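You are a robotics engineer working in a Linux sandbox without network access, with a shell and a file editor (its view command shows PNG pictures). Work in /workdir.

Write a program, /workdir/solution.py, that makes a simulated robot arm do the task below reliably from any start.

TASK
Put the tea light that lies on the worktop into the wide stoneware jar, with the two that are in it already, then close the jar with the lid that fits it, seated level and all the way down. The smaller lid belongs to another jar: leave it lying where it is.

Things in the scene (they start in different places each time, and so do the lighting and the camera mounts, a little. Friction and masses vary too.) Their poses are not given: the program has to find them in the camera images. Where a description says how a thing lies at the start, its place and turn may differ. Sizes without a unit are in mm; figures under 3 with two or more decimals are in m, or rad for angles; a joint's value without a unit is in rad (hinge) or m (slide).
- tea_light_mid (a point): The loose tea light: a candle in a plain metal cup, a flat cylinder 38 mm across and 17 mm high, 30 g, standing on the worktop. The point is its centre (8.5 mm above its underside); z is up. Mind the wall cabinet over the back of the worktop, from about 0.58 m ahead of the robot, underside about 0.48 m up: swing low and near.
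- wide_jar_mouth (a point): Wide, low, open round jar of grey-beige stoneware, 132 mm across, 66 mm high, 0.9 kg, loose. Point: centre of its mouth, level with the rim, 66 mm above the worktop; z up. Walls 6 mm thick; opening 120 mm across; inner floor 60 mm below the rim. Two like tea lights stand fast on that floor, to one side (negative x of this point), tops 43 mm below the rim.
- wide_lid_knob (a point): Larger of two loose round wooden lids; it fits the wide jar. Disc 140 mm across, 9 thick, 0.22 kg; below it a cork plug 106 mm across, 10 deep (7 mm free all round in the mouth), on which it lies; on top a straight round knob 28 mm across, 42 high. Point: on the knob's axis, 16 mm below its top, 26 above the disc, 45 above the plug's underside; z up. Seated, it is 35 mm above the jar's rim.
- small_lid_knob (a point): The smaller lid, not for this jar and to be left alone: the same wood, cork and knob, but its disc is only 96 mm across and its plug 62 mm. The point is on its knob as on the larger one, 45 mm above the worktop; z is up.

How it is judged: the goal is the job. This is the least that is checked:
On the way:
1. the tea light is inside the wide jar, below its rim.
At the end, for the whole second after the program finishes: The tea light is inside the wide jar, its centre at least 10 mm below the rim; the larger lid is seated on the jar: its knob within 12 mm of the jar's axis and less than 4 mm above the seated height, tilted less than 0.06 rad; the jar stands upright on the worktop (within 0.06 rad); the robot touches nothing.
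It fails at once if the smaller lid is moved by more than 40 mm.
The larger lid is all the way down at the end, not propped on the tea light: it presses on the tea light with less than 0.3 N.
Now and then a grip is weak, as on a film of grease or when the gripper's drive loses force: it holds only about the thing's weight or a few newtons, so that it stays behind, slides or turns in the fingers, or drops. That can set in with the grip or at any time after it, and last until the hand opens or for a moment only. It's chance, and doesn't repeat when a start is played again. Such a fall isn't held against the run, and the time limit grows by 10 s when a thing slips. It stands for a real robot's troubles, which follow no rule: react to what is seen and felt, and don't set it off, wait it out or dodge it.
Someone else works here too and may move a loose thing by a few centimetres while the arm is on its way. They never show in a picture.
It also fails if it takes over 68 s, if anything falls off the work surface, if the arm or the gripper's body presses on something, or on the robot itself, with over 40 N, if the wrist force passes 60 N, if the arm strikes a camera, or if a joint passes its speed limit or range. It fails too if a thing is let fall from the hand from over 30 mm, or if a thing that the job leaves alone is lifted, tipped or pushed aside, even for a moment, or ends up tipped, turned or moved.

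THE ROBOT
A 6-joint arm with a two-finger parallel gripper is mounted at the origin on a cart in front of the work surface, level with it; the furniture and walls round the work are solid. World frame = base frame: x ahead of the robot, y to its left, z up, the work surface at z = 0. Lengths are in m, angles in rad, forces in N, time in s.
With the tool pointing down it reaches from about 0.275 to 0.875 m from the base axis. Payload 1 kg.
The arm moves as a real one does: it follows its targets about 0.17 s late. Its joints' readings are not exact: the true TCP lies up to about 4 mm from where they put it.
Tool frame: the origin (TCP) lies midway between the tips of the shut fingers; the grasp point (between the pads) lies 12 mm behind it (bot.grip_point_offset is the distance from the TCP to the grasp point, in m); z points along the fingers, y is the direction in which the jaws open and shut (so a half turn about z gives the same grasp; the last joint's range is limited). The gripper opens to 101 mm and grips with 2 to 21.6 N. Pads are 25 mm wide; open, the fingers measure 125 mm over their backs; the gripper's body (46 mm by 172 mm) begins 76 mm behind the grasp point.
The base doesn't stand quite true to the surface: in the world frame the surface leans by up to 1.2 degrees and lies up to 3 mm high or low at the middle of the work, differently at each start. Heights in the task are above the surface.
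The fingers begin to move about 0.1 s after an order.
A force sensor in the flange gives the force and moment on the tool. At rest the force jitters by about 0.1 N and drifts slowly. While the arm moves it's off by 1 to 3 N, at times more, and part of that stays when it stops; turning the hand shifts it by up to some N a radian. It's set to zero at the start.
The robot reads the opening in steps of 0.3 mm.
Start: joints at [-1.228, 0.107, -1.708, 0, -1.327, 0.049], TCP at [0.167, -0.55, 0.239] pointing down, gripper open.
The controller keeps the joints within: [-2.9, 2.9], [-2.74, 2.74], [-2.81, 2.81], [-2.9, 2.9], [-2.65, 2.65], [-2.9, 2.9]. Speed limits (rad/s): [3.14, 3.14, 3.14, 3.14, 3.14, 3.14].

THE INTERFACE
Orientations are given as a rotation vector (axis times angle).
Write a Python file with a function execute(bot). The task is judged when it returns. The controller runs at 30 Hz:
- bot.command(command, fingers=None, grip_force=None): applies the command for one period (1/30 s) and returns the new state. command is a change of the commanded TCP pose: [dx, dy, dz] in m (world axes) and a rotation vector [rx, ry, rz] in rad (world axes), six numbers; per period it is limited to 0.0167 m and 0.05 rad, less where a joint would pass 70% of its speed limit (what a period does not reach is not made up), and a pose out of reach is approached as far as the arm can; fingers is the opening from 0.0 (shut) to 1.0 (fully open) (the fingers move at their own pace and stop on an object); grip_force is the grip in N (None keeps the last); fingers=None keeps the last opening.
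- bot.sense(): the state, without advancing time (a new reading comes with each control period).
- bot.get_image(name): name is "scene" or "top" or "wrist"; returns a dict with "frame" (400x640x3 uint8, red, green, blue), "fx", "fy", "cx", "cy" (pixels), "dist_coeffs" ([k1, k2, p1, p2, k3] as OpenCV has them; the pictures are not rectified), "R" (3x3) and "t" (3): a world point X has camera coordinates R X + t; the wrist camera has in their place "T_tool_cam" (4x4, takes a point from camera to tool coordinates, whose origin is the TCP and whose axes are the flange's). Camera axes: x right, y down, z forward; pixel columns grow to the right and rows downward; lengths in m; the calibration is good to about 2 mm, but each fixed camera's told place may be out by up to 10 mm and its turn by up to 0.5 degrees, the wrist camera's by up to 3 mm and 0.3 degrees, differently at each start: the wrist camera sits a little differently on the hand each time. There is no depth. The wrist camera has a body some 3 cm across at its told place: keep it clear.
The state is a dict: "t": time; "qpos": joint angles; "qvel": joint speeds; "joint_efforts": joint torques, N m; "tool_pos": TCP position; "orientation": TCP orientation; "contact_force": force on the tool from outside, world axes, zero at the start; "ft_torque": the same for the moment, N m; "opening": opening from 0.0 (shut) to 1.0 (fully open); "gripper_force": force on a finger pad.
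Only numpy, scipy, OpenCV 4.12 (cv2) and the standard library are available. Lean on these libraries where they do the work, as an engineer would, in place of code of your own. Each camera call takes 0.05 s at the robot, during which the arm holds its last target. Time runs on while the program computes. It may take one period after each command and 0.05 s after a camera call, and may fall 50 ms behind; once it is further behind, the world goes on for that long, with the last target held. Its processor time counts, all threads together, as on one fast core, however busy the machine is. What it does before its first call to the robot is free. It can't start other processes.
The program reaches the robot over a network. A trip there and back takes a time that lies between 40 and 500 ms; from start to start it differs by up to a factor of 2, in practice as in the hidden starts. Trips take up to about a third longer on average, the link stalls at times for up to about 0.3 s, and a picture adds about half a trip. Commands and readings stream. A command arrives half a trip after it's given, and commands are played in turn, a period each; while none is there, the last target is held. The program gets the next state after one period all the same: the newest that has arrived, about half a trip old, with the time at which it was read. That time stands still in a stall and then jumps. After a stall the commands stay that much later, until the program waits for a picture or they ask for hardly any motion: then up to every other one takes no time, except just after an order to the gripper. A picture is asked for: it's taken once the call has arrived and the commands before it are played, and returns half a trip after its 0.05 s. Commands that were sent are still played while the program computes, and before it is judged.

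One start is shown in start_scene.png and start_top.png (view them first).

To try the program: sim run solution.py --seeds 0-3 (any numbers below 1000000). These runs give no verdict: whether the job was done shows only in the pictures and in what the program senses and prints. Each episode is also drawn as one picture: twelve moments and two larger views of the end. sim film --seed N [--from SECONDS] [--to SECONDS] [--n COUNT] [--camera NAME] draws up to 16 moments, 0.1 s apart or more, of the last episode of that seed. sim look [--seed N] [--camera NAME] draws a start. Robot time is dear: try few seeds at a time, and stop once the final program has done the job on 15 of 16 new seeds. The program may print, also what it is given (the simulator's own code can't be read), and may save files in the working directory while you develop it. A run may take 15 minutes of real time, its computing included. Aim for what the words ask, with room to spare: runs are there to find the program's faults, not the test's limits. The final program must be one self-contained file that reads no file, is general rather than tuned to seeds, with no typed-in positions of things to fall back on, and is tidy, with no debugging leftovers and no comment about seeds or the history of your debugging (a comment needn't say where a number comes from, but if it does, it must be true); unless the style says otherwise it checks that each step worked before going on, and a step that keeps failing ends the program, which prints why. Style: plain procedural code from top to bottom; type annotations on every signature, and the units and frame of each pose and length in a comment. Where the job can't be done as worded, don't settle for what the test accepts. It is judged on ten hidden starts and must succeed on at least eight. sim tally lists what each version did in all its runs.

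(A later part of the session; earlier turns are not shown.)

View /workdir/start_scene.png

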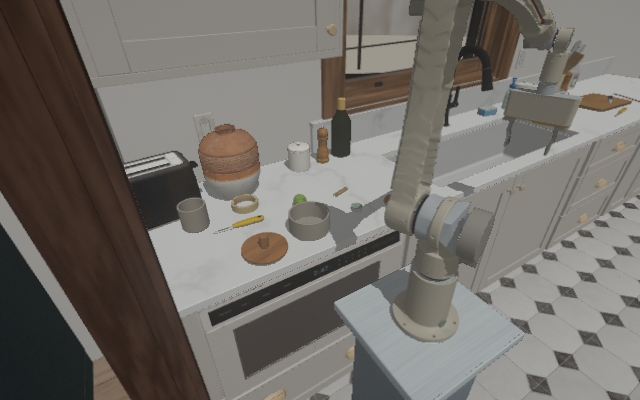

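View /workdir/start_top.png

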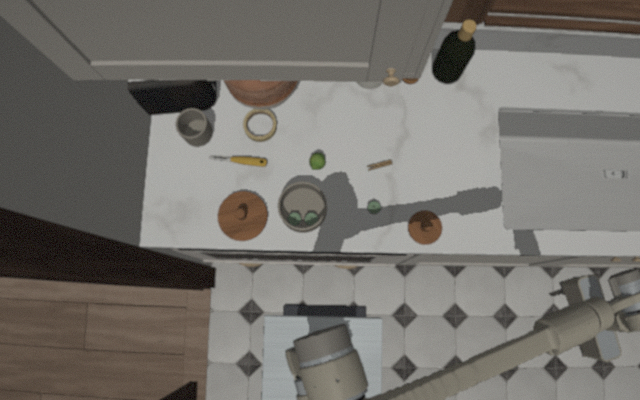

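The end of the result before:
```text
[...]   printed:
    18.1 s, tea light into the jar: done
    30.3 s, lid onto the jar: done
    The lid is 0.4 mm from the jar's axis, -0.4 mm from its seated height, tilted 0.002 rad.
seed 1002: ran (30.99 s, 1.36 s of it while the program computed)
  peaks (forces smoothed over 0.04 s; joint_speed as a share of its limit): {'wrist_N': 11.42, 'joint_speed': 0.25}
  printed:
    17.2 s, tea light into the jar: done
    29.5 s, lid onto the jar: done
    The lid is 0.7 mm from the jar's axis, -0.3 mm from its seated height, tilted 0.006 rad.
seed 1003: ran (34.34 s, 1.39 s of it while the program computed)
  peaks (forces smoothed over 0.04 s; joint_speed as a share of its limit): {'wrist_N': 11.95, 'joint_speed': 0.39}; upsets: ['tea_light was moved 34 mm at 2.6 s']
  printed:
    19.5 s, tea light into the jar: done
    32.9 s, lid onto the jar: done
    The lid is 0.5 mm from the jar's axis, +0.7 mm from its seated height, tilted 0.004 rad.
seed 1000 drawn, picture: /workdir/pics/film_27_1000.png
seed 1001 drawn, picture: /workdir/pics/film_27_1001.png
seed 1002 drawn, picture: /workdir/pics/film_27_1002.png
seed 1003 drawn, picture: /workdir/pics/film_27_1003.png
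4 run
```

```bash
cd /workdir; sim run solution.py --seeds 1004-1009
```

```text
seed 1004: ran (33.51 s, 1.42 s of it while the program computed)
  peaks (forces smoothed over 0.04 s; joint_speed as a share of its limit): {'wrist_N': 11.15, 'joint_speed': 0.52}; upsets: ['tea_light was moved 32 mm at 2.3 s']
  printed:
    18.9 s, tea light into the jar: done
    32.0 s, lid onto the jar: done
    The lid is 0.4 mm from the jar's axis, -0.3 mm from its seated height, tilted 0.010 rad.
seed 1005: ran (33.99 s, 1.45 s of it while the program computed)
  peaks (forces smoothed over 0.04 s; joint_speed as a share of its limit): {'wrist_N': 11.18, 'joint_speed': 0.43}
  printed:
    20.1 s, tea light into the jar: done
    32.5 s, lid onto the jar: done
    The lid is 0.7 mm from the jar's axis, +0.0 mm from its seated height, tilted 0.002 rad.
seed 1006: ran (32.95 s, 1.49 s of it while the program computed)
  peaks (forces smoothed over 0.04 s; joint_speed as a share of its limit): {'wrist_N': 13.46, 'joint_speed': 0.44}; upsets: ['tea_light was moved 27 mm at 1.5 s']
  printed:
    17.3 s, tea light into the jar: done
    31.4 s, lid onto the jar: done
    The lid is 0.7 mm from the jar's axis, -0.7 mm from its seated height, tilted 0.015 rad.
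seed 1007: ran (33.0 s, 1.48 s of it while the program computed)
  peaks (forces smoothed over 0.04 s; joint_speed as a share of its limit): {'wrist_N': 7.57, 'joint_speed': 0.25}; upsets: ['tea_light was moved 19 mm at 1.6 s']
  printed:
    18.7 s, tea light into the jar: done
    31.5 s, lid onto the jar: done
    The lid is 0.3 mm from the jar's axis, -0.3 mm from its seated height, tilted 0.006 rad.
seed 1008: ran (31.54 s, 1.27 s of it while the program computed)
  peaks (forces smoothed over 0.04 s; joint_speed as a share of its limit): {'wrist_N': 9.08, 'joint_speed': 0.44}; upsets: ['tea_light was moved 19 mm at 1.9 s']
  printed:
    16.5 s, tea light into the jar: done
    30.1 s, lid onto the jar: done
    The lid is 0.8 mm from the jar's axis, -0.0 mm from its seated height, tilted 0.012 rad.
seed 1009: ran (33.77 s, 1.38 s of it while the program computed)
  peaks (forces smoothed over 0.04 s; joint_speed as a share of its limit): {'wrist_N': 12.33, 'joint_speed': 0.53}; upsets: ['tea_light was moved 32 mm at 2.8 s']
  printed:
    18.7 s, tea light into the jar: done
    32.3 s, lid onto the jar: done
    The lid is 0.7 mm from the jar's axis, -0.2 mm from its seated height, tilted 0.004 rad.
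seed 1004 drawn, picture: /workdir/pics/film_33_1004.png
seed 1005 drawn, picture: /workdir/pics/film_33_1005.png
seed 1006 drawn, picture: /workdir/pics/film_33_1006.png
seed 1007 drawn, picture: /workdir/pics/film_33_1007.png
seed 1008 drawn, picture: /workdir/pics/film_33_1008.png
seed 1009 drawn, picture: /workdir/pics/film_33_1009.png
6 run
```

```bash
cd /workdir; sim run solution.py --seeds 1010-1015
```

```text
seed 1010: ran (32.07 s, 1.43 s of it while the program computed)
  peaks (forces smoothed over 0.04 s; joint_speed as a share of its limit): {'wrist_N': 7.55, 'joint_speed': 0.33}
  printed:
    17.1 s, tea light into the jar: done
    30.6 s, lid onto the jar: done
    The lid is 0.3 mm from the jar's axis, -0.5 mm from its seated height, tilted 0.004 rad.
seed 1011: ran (31.32 s, 1.57 s of it while the program computed)
  peaks (forces smoothed over 0.04 s; joint_speed as a share of its limit): {'wrist_N': 15.18, 'joint_speed': 0.42}; upsets: ['tea_light was moved 32 mm at 1.7 s']
  printed:
    17.9 s, tea light into the jar: done
    29.9 s, lid onto the jar: done
    The lid is 0.5 mm from the jar's axis, -0.2 mm from its seated height, tilted 0.006 rad.
seed 1012: ran (31.49 s, 1.43 s of it while the program computed)
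  peaks (forces smoothed over 0.04 s; joint_speed as a share of its limit): {'wrist_N': 9.16, 'joint_speed': 0.42}
  printed:
    17.8 s, tea light into the jar: done
    30.0 s, lid onto the jar: done
    The lid is 0.5 mm from the jar's axis, +0.0 mm from its seated height, tilted 0.007 rad.
seed 1013: ran (32.77 s, 1.8 s of it while the program computed)
  peaks (forces smoothed over 0.04 s; joint_speed as a share of its limit): {'wrist_N': 10.66, 'joint_speed': 0.48}; upsets: ['tea_light was moved 30 mm at 2.3 s']
  printed:
    18.6 s, tea light into the jar: done
    31.2 s, lid onto the jar: done
    The lid is 0.8 mm from the jar's axis, -0.4 mm from its seated height, tilted 0.006 rad.
seed 1014: ran (31.92 s, 1.27 s of it while the program computed)
  peaks (forces smoothed over 0.04 s; joint_speed as a share of its limit): {'wrist_N': 9.5, 'joint_speed': 0.33}
  printed:
    18.3 s, tea light into the jar: done
    30.4 s, lid onto the jar: done
    The lid is 0.6 mm from the jar's axis, -0.0 mm from its seated height, tilted 0.009 rad.
seed 1015: ran (32.82 s, 1.4 s of it while the program computed)
  peaks (forces smoothed over 0.04 s; joint_speed as a share of its limit): {'wrist_N': 7.76, 'joint_speed': 0.5}; upsets: ['tea_light was moved 29 mm at 2.1 s']
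  printed:
    17.0 s, tea light into the jar: done
    31.4 s, lid onto the jar: done
    The lid is 0.3 mm from the jar's axis, +0.6 mm from its seated height, tilted 0.006 rad.
seed 1010 drawn, picture: /workdir/pics/film_39_1010.png
seed 1011 drawn, picture: /workdir/pics/film_39_1011.png
seed 1012 drawn, picture: /workdir/pics/film_39_1012.png
seed 1013 drawn, picture: /workdir/pics/film_39_1013.png
seed 1014 drawn, picture: /workdir/pics/film_39_1014.png
seed 1015 drawn, picture: /workdir/pics/film_39_1015.png
6 run
```

```bash
cd /workdir; cat > inj3.py <<'E'

_g=grip;_W=set()
def grip(arm,width,force):
    _g(arm,width,force)
    if width not in _W: _W.add(width); arm.bot.command(np.zeros(6),fingers=0.0,grip_force=2.0 if width<0.03 else 6.0)
E
cat solution.py wrap.py inj3.py > devi.py; sim run devi.py --seeds 23 | grep -v "find_\|candles"; python3 - <<'E'
import cv2,glob,numpy as np
o=[]
for s in range(1000,1016):
    f=cv2.imread(glob.glob(f'/workdir/pics/film_*_{s}.png')[0])
    a=f[30:190,0:240];b=f[480:640,900:1140]
    t=np.hstack([np.vstack([a,b]),cv2.resize(f[675:,:600],(300,225))[np.clip(np.arange(320),0,224)],cv2.resize(f[740:1000,670:1170],(420,218))[np.clip(np.arange(320),0,217)]]);t[226:,240:]=0
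    cv2.putText(t,str(s),(260,280),0,1,(255,255,255),2);o.append(t)
for k in (0,1): cv2.imwrite(f'/workdir/e{k}.png',np.vstack([np.hstack(o[i:i+2]) for i in range(8*k,8*k+8,2)]))
E
```

View /workdir/e0.png

View /workdir/e1.png

```text
seed 23: ran (42.19 s, 1.4 s of it while the program computed)
  peaks (forces smoothed over 0.04 s; joint_speed as a share of its limit): {'wrist_N': 14.96, 'joint_speed': 0.32}; upsets: ['tea_light was moved 27 mm at 2.3 s']
  printed:
    id 8f48bb
      [0.0] survey ([522.0, 162.0, 14.0], [443.0, -24.0, 68.0], [-707.1, -707.1, 0.0], Lid([438.0, -326.0, 19.0], [0.0, 0.0, 1000.0])) 
      [3.8] clear_yaw 0.2000 
      [8.2] touch_down 0.0008 aim [536.4, 186.0, 2.8]
      [9.0] grip None (0.0372, 15.0)
    9.8 s: the grip is weak, setting the thing back to grip it again
      [13.0] touch_down 0.0015 aim [536.4, 186.0, 2.8]
      [14.0] grip None (0.0372, 15.0)
      [21.5] touch_down 0.0098 aim [435.4, -29.9, 11.1]
    23.3 s, tea light into the jar: done
      [25.5] fit_lid Lid([436.9, -316.0, 24.5], [13.7, 24.1, 999.6]) 
      [27.8] grip None (0.0274, 21.5)
    28.6 s: the grip is weak, setting the thing back to grip it again
      [32.1] touch_down 0.0347 aim [436.9, -316.0, 34.5]
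      [33.0] grip None (0.0274, 21.5)
      [35.2] fit_lid Lid([443.9, -123.0, 118.9], [4.6, 16.5, 999.9]) 
      [35.2] lid_in_hand (Lid([443.9, -123.0, 118.9], [4.6, 16.5, 999.9]), Lid([0.5, 0.1, 10.1], [13.0, -11.6, -999.8])) 
      [38.9] touch_down 0.0877 aim [442.1, -17.9, 87.6]
      [40.5] fit_lid Lid([441.9, -18.0, 76.9], [9.3, 25.8, 999.6]) 
    40.7 s, lid onto the jar: done
    The lid is 0.6 mm from the jar's axis, -0.6 mm from its seated height, tilted 0.005 rad.
seed 23 drawn, picture: /workdir/pics/film_40_23.png
1 run
```

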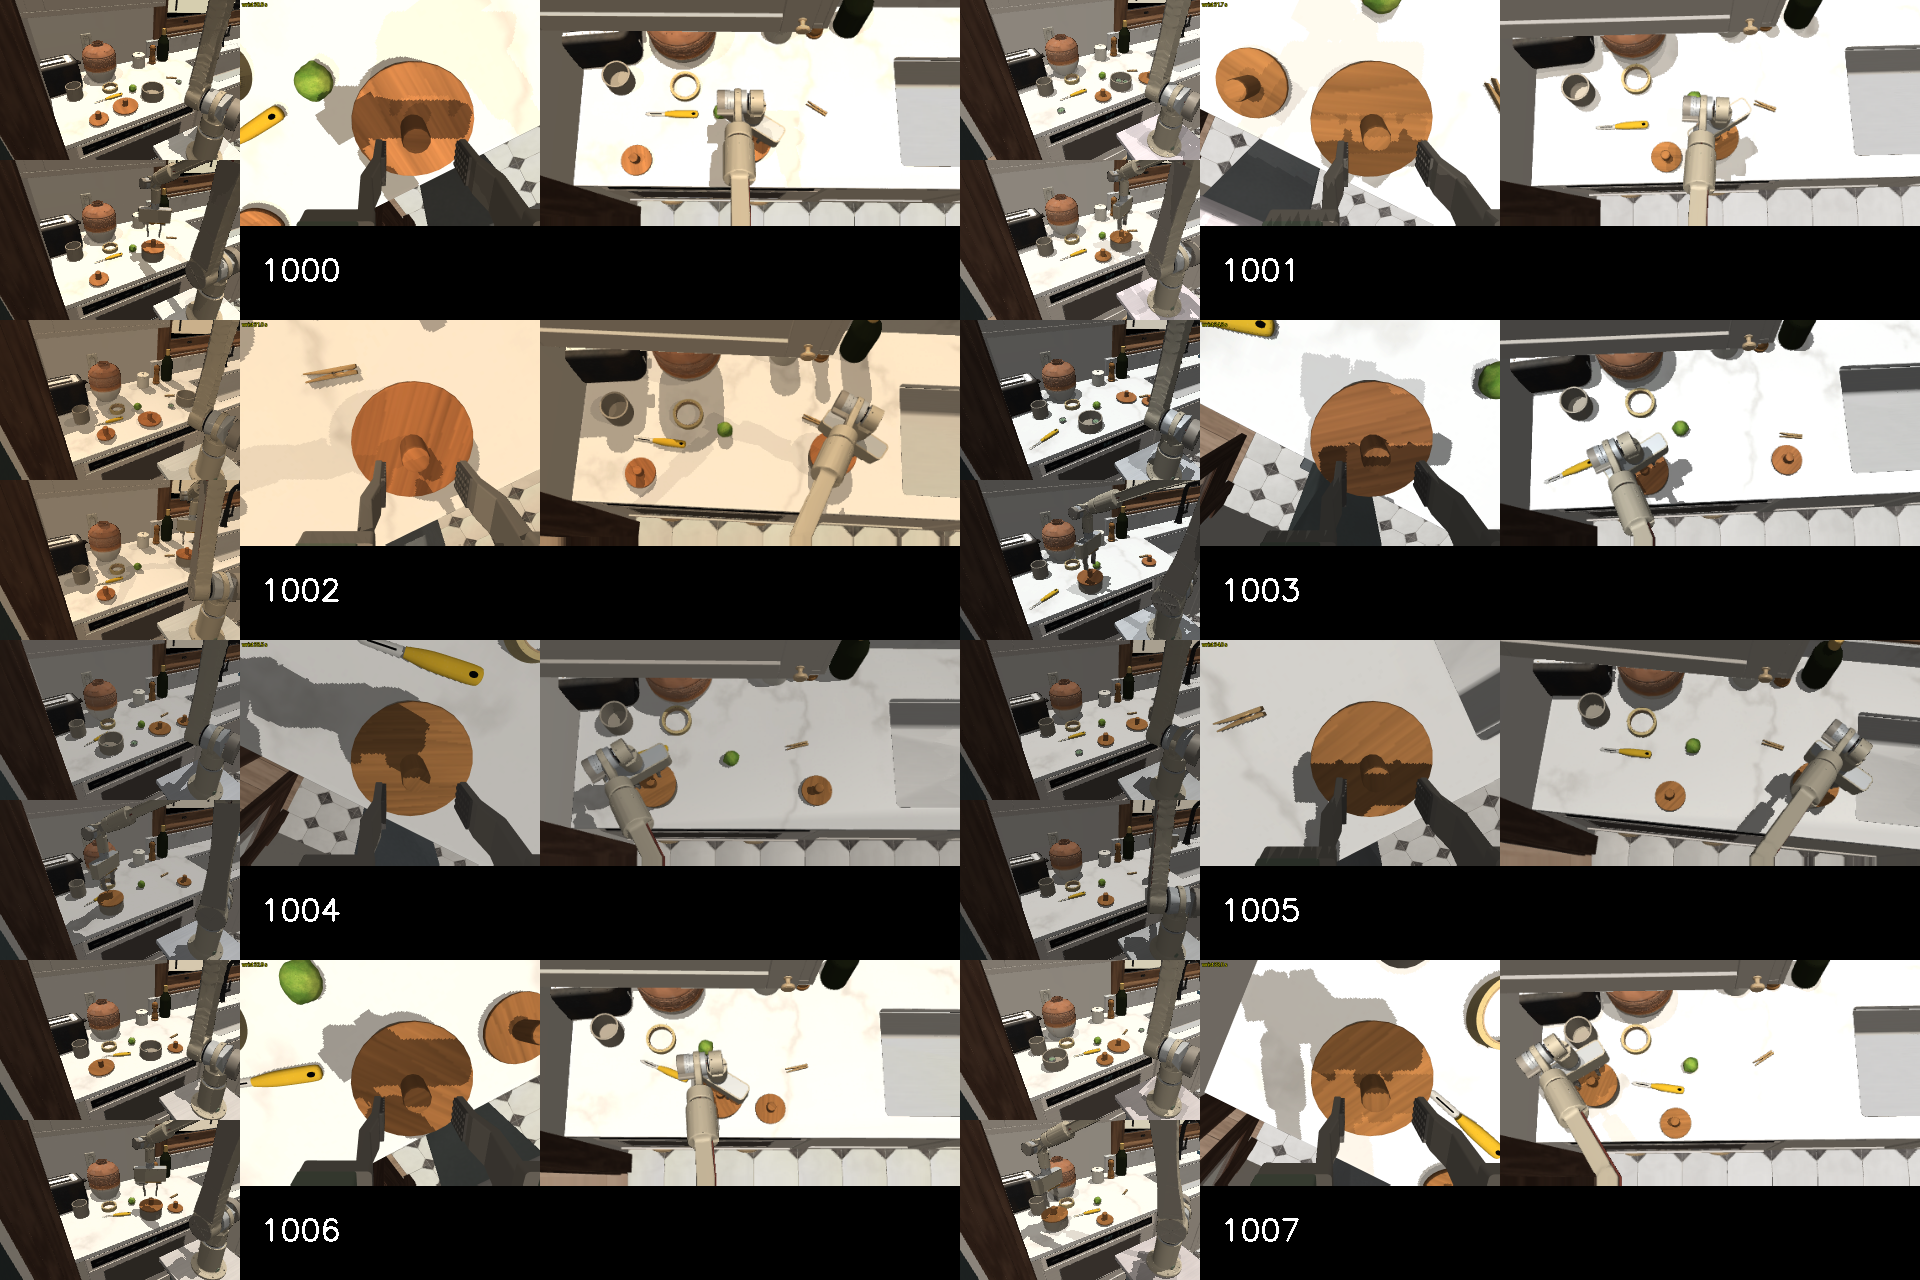

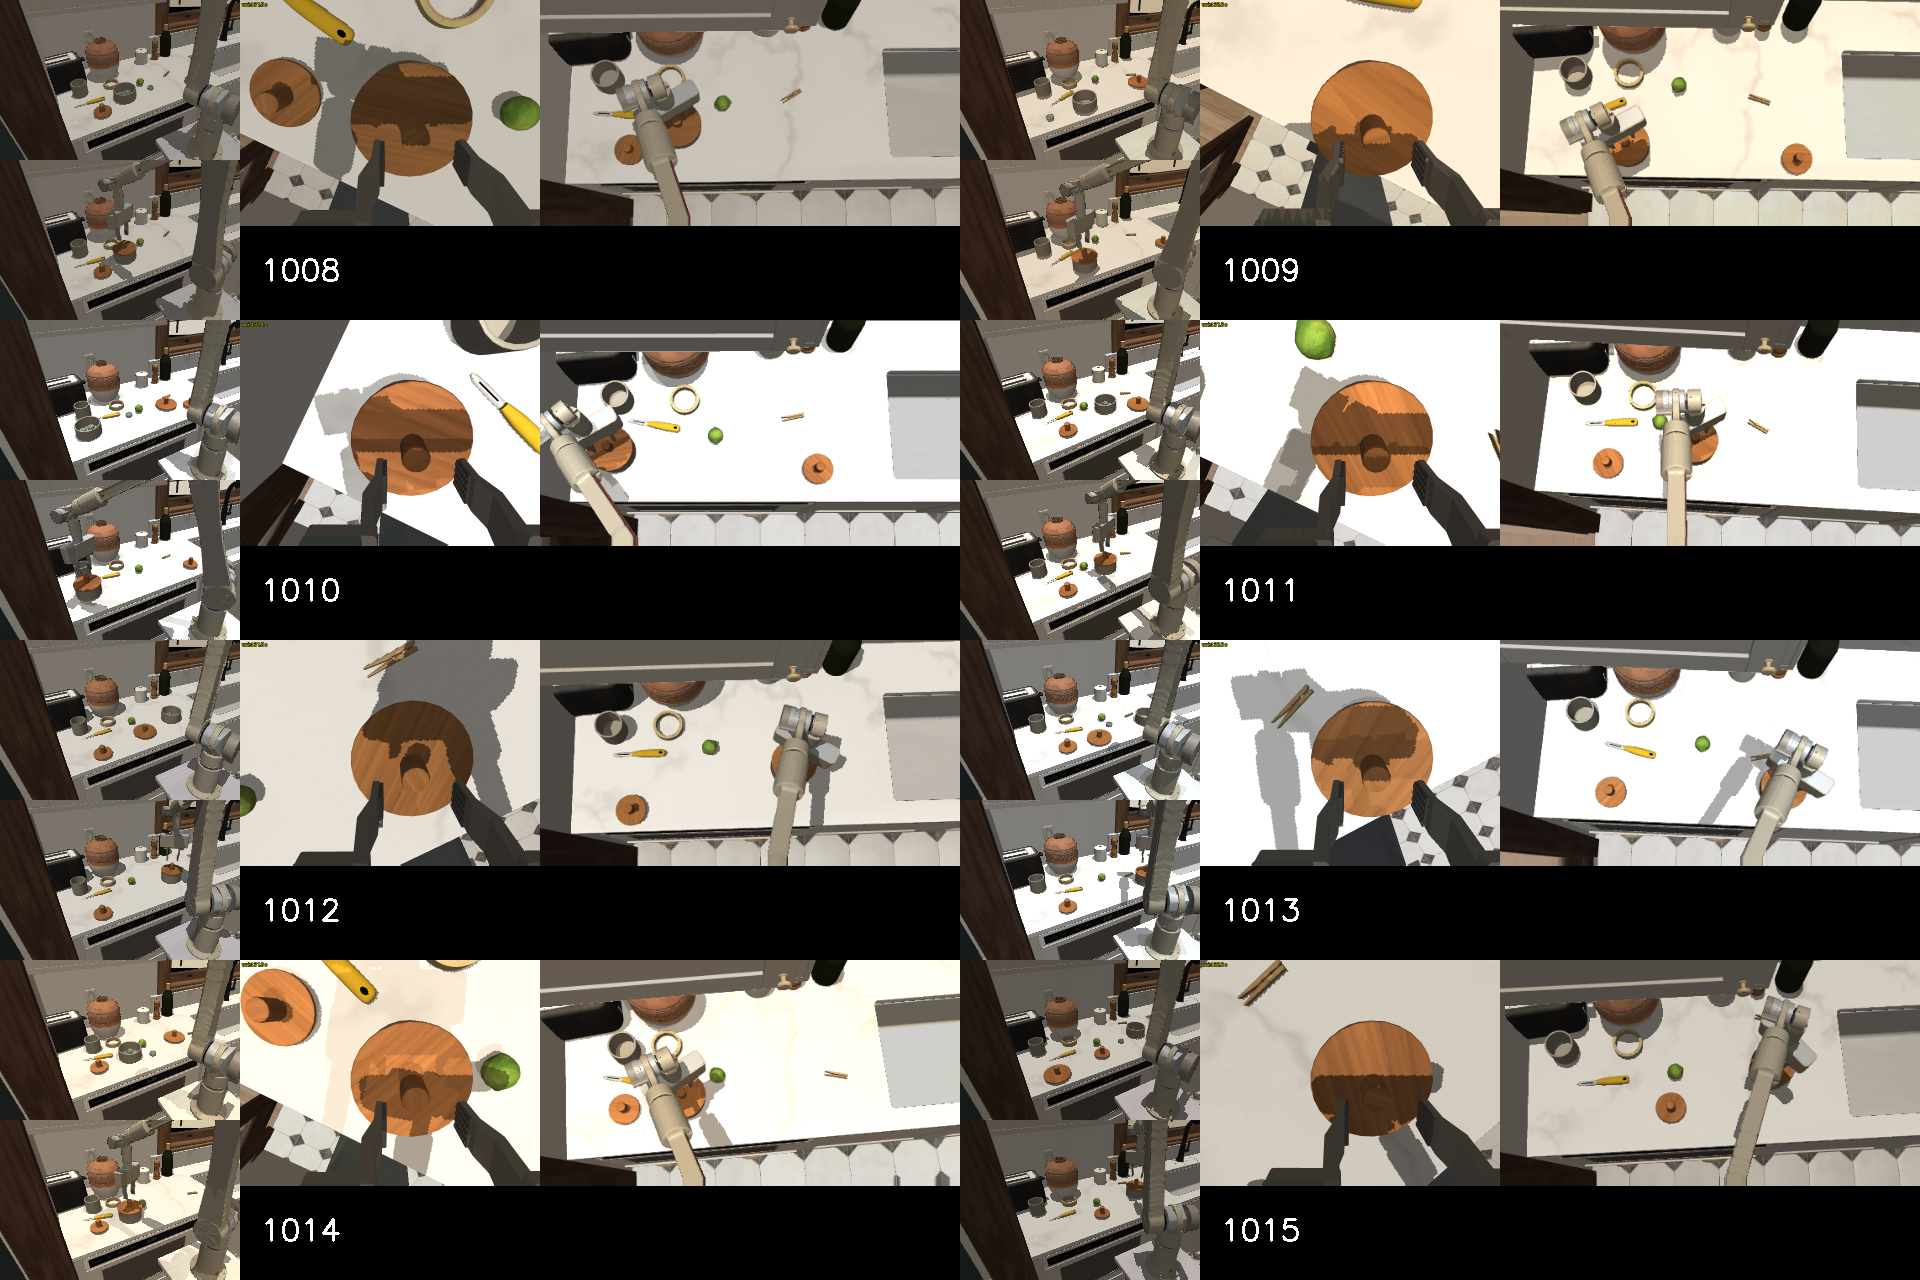

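```bash
cd /workdir; sed -n 290,470p solution.py; grep -nE "seed|pickle|open\(|debug" solution.py; sim tally; mkdir -p dev && mv a?.py t?.py v?.py edit?.py inj*.py wrap.py dev.py devi.py go*.sh lib0.py p.py probe.py snap.py show.py old.py m*.png e?.png d dev/; rm -rf __pycache__; ls
```

```text
            return
        print(f"{arm.state['t']:.1f} s: the grip is weak, setting the thing back to grip it again")
        settle(arm)
        touch_down(arm, start, slide, 0.012)
        release(arm, width + 0.012)
        move(arm, start, speed=DOWN_SPEED)
    raise StepFailed("the grip stays weak")


def travel(arm: Arm, pos: np.ndarray, rot: Rotation) -> None:
    """Bring the TCP to pos (world, m, at about travel height), passing over the things."""
    rise(arm, min(pos[2], TRAVEL_Z))
    parked = np.linalg.norm(arm.pos - arm.park_pos) < 0.05
    move(arm, pos, rot, CARRY_SPEED if arm.holding else FREE_SPEED, SWING_VIA if parked else None)


# ---------------------------------------------------------------- pictures

def look(arm: Arm, camera: str) -> View:
    """Take a picture with the arm at rest."""
    close_up = camera == "wrist"
    if close_up:
        settle(arm)
    image = arm.bot.get_image(camera)
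    arm.state = arm.bot.sense()
    check_hold(arm)
    if close_up:
        tool = Rotation.from_rotvec(arm.state["orientation"]).as_matrix()
        to_camera = (tool @ image["T_tool_cam"][:3, :3]).T
        eye = arm.state["tool_pos"] + tool @ image["T_tool_cam"][:3, 3]
    else:
        to_camera = image["R"]
        eye = -to_camera.T @ image["t"]
    lens = np.array([[image["fx"], 0, image["cx"]], [0, image["fy"], image["cy"]], [0, 0, 1]])
    frame = cv2.undistort(image["frame"], lens, np.asarray(image["dist_coeffs"]))
    return View(cv2.GaussianBlur(np.log(frame.astype(np.float32) + 4), (0, 0), 0.7),
                lens @ np.c_[to_camera, -to_camera @ eye], eye, 0.001 if close_up else 0.002, close_up)


def sample(view: View, points: np.ndarray) -> tuple[np.ndarray, np.ndarray]:
    """Log colours at a 2-D array of points (world, m), and which points are in the picture."""
    rays = points @ view.matrix[:, :3].T + view.matrix[:, 3]
    pixels = (rays[..., :2] / rays[..., 2:]).astype(np.float32)
    inside = np.all((pixels > 5) & (pixels < np.array(view.log_rgb.shape[1::-1]) - 6), axis=-1)
    return cv2.remap(view.log_rgb, pixels, None, cv2.INTER_LINEAR, borderMode=cv2.BORDER_REPLICATE), inside


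def flat_map(view: View, centre: np.ndarray,
             half: tuple[float, float]) -> tuple[np.ndarray, np.ndarray, np.ndarray]:
    """The level plane round centre (world, m; half sizes in x and y, m) as seen in the picture.

    Returns each cell's position (world, m), its log colour and whether it is in the picture.
    """
    x, y = (np.arange(-round(h / view.cell), round(h / view.cell) + 1) * view.cell for h in half)
    points = centre + np.stack(np.meshgrid(x, y, [0.0], indexing="ij"), axis=-1)[:, :, 0]
    return (points, *sample(view, points))


def within(points: np.ndarray, centre: np.ndarray, half: tuple[float, float]) -> np.ndarray:
    """Which points lie within half (m, in x and y) of centre (world, m)."""
    return np.all(np.abs(points - centre)[..., :2] <= half, axis=-1)


def tints(colours: np.ndarray, inside: np.ndarray) -> tuple[np.ndarray, np.ndarray]:
    """Red-over-green and green-over-blue relative to the background; shadows barely change them."""
    red, yellow = colours[..., 0] - colours[..., 1], colours[..., 1] - colours[..., 2]
    if not inside.any():
        raise StepFailed("the place to be searched is not in the picture")
    return (red - np.percentile(red[inside], 30)) * inside, (yellow - np.percentile(yellow[inside], 30)) * inside


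def band_mean(values: np.ndarray, inner: float, outer: float) -> np.ndarray:
    """Mean of a map over the ring between two radii (cells) round each cell."""
    steps = np.arange(-int(outer), int(outer) + 1)
    radius = np.hypot(*np.meshgrid(steps, steps))
    kernel = ((radius >= inner) & (radius <= outer)).astype(np.float32)
    return cv2.filter2D(values, -1, kernel / kernel.sum())


def along_ray(view: View, point: np.ndarray, z: float) -> np.ndarray:
    """The point at height z on the line of sight through point (world, m)."""
    return view.eye + (point - view.eye) * (z - view.eye[2]) / (point[2] - view.eye[2])


def find_candles(view: View, centre: np.ndarray, half: tuple[float, float]) -> list[np.ndarray]:
    """Spots of pale green wax in the level plane round centre, clearest first (world, m)."""
    points, colours, inside = flat_map(view, centre, (half[0] + 0.025, half[1] + 0.025))
    green = -np.clip(tints(colours, inside)[0], -0.25, 0.04)
    core = band_mean(green, 0, 0.013 / view.cell)
    score = core - band_mean(green, 0.020 / view.cell, 0.025 / view.cell)
    span = int(0.030 / view.cell) | 1
    peaks = (score == cv2.dilate(score, np.ones((span, span)))) & (core > 0.01)
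    yellow = band_mean(colours[..., 1] - colours[..., 2], 0, 0.013 / view.cell)
    score *= np.clip((0.40 - yellow) / 0.13, 0, 1)      # fruit is a far yellower green than wax
    peaks &= (score > 0.035) & within(points, centre, half)
    return list(points[peaks][np.argsort(-score[peaks])])


def measure_candle(view: View, spot: np.ndarray) -> np.ndarray:
    """Centre of the wax seen at spot, its height taken from its apparent size (world, m)."""
    points, colours, _ = flat_map(view, spot, (0.028, 0.028))
    red = colours[..., 0] - colours[..., 1]
    radius = np.linalg.norm(points - spot, axis=-1)
    wax = np.median(red[radius < 0.012])
    level = wax + min(np.median(red[radius > 0.022]) - wax, 0.2) / 2
    outlines, _ = cv2.findContours((red < level).astype(np.uint8), cv2.RETR_EXTERNAL, cv2.CHAIN_APPROX_NONE)
    outline = max(outlines, key=len, default=[])
    if len(outline) < 20:
        return spot
    (column, row), axes, _ = cv2.fitEllipse(outline)
    centre = points[0, 0] + view.cell * np.array([row, column, 0])
    scale = WAX_RADIUS / ((max(axes) + 1) * view.cell / 2)
    if not 0.88 < scale < 1.12:
        return spot
    return view.eye + (centre - view.eye) * scale


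def find_ring(view: View, points: np.ndarray, colours: np.ndarray, visible: np.ndarray, allowed: np.ndarray,
              radii: list[float], z_range: float) -> tuple[np.ndarray, float]:
    """Centre (world, m) of level, concentric round edges, and the share of their length that shows.

    points (world, m) and colours are a flat map; only its visible cells count, and the centre
    lies in an allowed cell, within z_range (m) of the map's height. radii are in m.
    """
    gx, gy = np.gradient(cv2.GaussianBlur(colours.mean(axis=2), (0, 0), 0.7))
    size = np.hypot(gx, gy) + 1e-6
    weight = visible * size / (size + 0.03)
    # Edge directions as doubled angles, so that light-to-dark and dark-to-light count alike.
    field = [(weight * part / size ** 2).astype(np.float32) for part in (gx * gx - gy * gy, 2 * gx * gy)]
    edges = np.array(radii) / view.cell
    steps = np.arange(-int(1.1 * edges[-1]) - 2, int(1.1 * edges[-1]) + 3)
    kx, ky = np.meshgrid(steps, steps, indexing="ij")
    height = points[0, 0, 2]
    distance = view.eye[2] - height
    best = (-np.inf, 0, 0, 1.0)
    for scale in 1 + np.linspace(-z_range, z_range, 2 * int(z_range / distance / 0.015) + 3) / distance:
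        rings = sum(np.exp(-0.5 * (np.hypot(kx, ky) - scale * edge) ** 2) for edge in edges)
        kernel = rings * np.exp(2j * np.arctan2(ky, kx)) / rings.sum()
        score = allowed * (cv2.filter2D(field[0], -1, kernel.real) + cv2.filter2D(field[1], -1, kernel.imag))
        best = max(best, (score.max(), *np.unravel_index(score.argmax(), score.shape), scale))
    angles = np.linspace(0, 2 * np.pi, 180, endpoint=False)

    def support(fit: np.ndarray) -> np.ndarray:
        """Edge strength round each circle for a centre and a first radius (cells)."""
        spokes = (edges * fit[2] / edges[0])[:, None]
        cells = [fit[0] + spokes * np.cos(angles), fit[1] + spokes * np.sin(angles)]
        return (map_coordinates(field[0], cells, order=1) * np.cos(2 * angles)
                + map_coordinates(field[1], cells, order=1) * np.sin(2 * angles))

    start = np.array([best[1], best[2], best[3] * edges[0]])
    fit = minimize(lambda trial: -support(trial).mean(), start, method="Nelder-Mead",
                   bounds=list(zip(start - [3, 3, 1], start + [3, 3, 1])),
                   options={"initial_simplex": start + np.r_[np.zeros((1, 3)), np.eye(3) * 0.6],
                            "xatol": 0.03, "fatol": 1e-3}).x
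    centre = points[0, 0] + view.cell * np.array([fit[0], fit[1], 0])
    z = np.clip(view.eye[2] - distance * edges[0] / fit[2], height - z_range, height + z_range)
    return along_ray(view, centre, z), float(np.mean(support(fit).min(axis=0) > 0.2))


def find_jar(view: View, guess: np.ndarray, half: tuple[float, float], z_range: float,
             lid: Optional[Lid] = None) -> tuple[np.ndarray, float]:
    """Centre of the jar's mouth (world, m), and the share of its rim that shows.

    It is sought within half (m, in x and y) of guess (world, m) and z_range (m) of its height;
    the part of the picture that a given lid covers is left out.
    """
    points, colours, visible = flat_map(view, guess, (half[0] + 0.075, half[1] + 0.075))
    if lid is not None:
        hidden_radius = LID_RADIUS * (view.eye[2] - guess[2]) / (view.eye[2] - lid.centre[2])
        visible &= apart(points, along_ray(view, lid.centre, guess[2])) > hidden_radius + 0.005
    return find_ring(view, points, colours, visible, within(points, guess, half),
                     [MOUTH_RADIUS, JAR_RADIUS], z_range)


def find_upturned(view: View, centre: np.ndarray, half: tuple[float, float]) -> list[np.ndarray]:
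    """A tea light lying upside down in the level plane round centre (world, m), as a list of one or none.

    It shows no wax, only a round grey outline.
    """
    points, colours, inside = flat_map(view, centre, (half[0] + 0.025, half[1] + 0.025))
    grey = band_mean(np.hypot(*tints(colours, inside)).astype(np.float32), 0, 0.015 / view.cell) < 0.12
version 1, probe.py: 1 runs, on seeds 1; peak wrist force 1 N, highest fall 0 mm, largest shift of a thing to be left alone 0 mm
version 2, p.py: 1 runs, on seeds 20; peak wrist force 12 N, highest fall 0 mm, largest shift of a thing to be left alone 0 mm
version 3, snap.py: 6 runs, on seeds 6,11,13,15,17,30; peak wrist force 1 N, highest fall 0 mm, largest shift of a thing to be left alone 0 mm
version 4, dev.py: 6 runs, on seeds 6,11,13,17,20,25; peak wrist force 18 N, highest fall 0 mm, largest shift of a thing to be left alone 0 mm
version 5, dev.py: 4 runs, on seeds 13,25,30,33; peak wrist force 13 N, highest fall 0 mm, largest shift of a thing to be left alone 0 mm
version 6, devi.py: 1 runs, on seeds 30; peak wrist force 11 N, highest fall 79 mm, largest shift of a thing to be left alone 0 mm
version 7, devi.py: 1 runs, on seeds 17; peak wrist force 17 N, highest fall 80 mm, largest shift of a thing to be left alone 0 mm
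version 8, devi.py: 1 runs, on seeds 11; peak wrist force 8 N, highest fall 28 mm, largest shift of a thing to be left alone 12 mm
version 9, devi.py: 1 runs, on seeds 41; peak wrist force 7 N, highest fall 0 mm, largest shift of a thing to be left alone 0 mm
version 10, devi.py: 1 runs, on seeds 33; peak wrist force 8 N, highest fall 0 mm, largest shift of a thing to be left alone 0 mm
version 11, solution.py as it stands: 16 runs, on seeds 1000-1015; peak wrist force 15 N, highest fall 0 mm, largest shift of a thing to be left alone 0 mm
version 12, devi.py: 1 runs, on seeds 23; peak wrist force 15 N, highest fall 0 mm, largest shift of a thing to be left alone 0 mm
dev
pics
solution.py
start_scene.png
start_top.png
```

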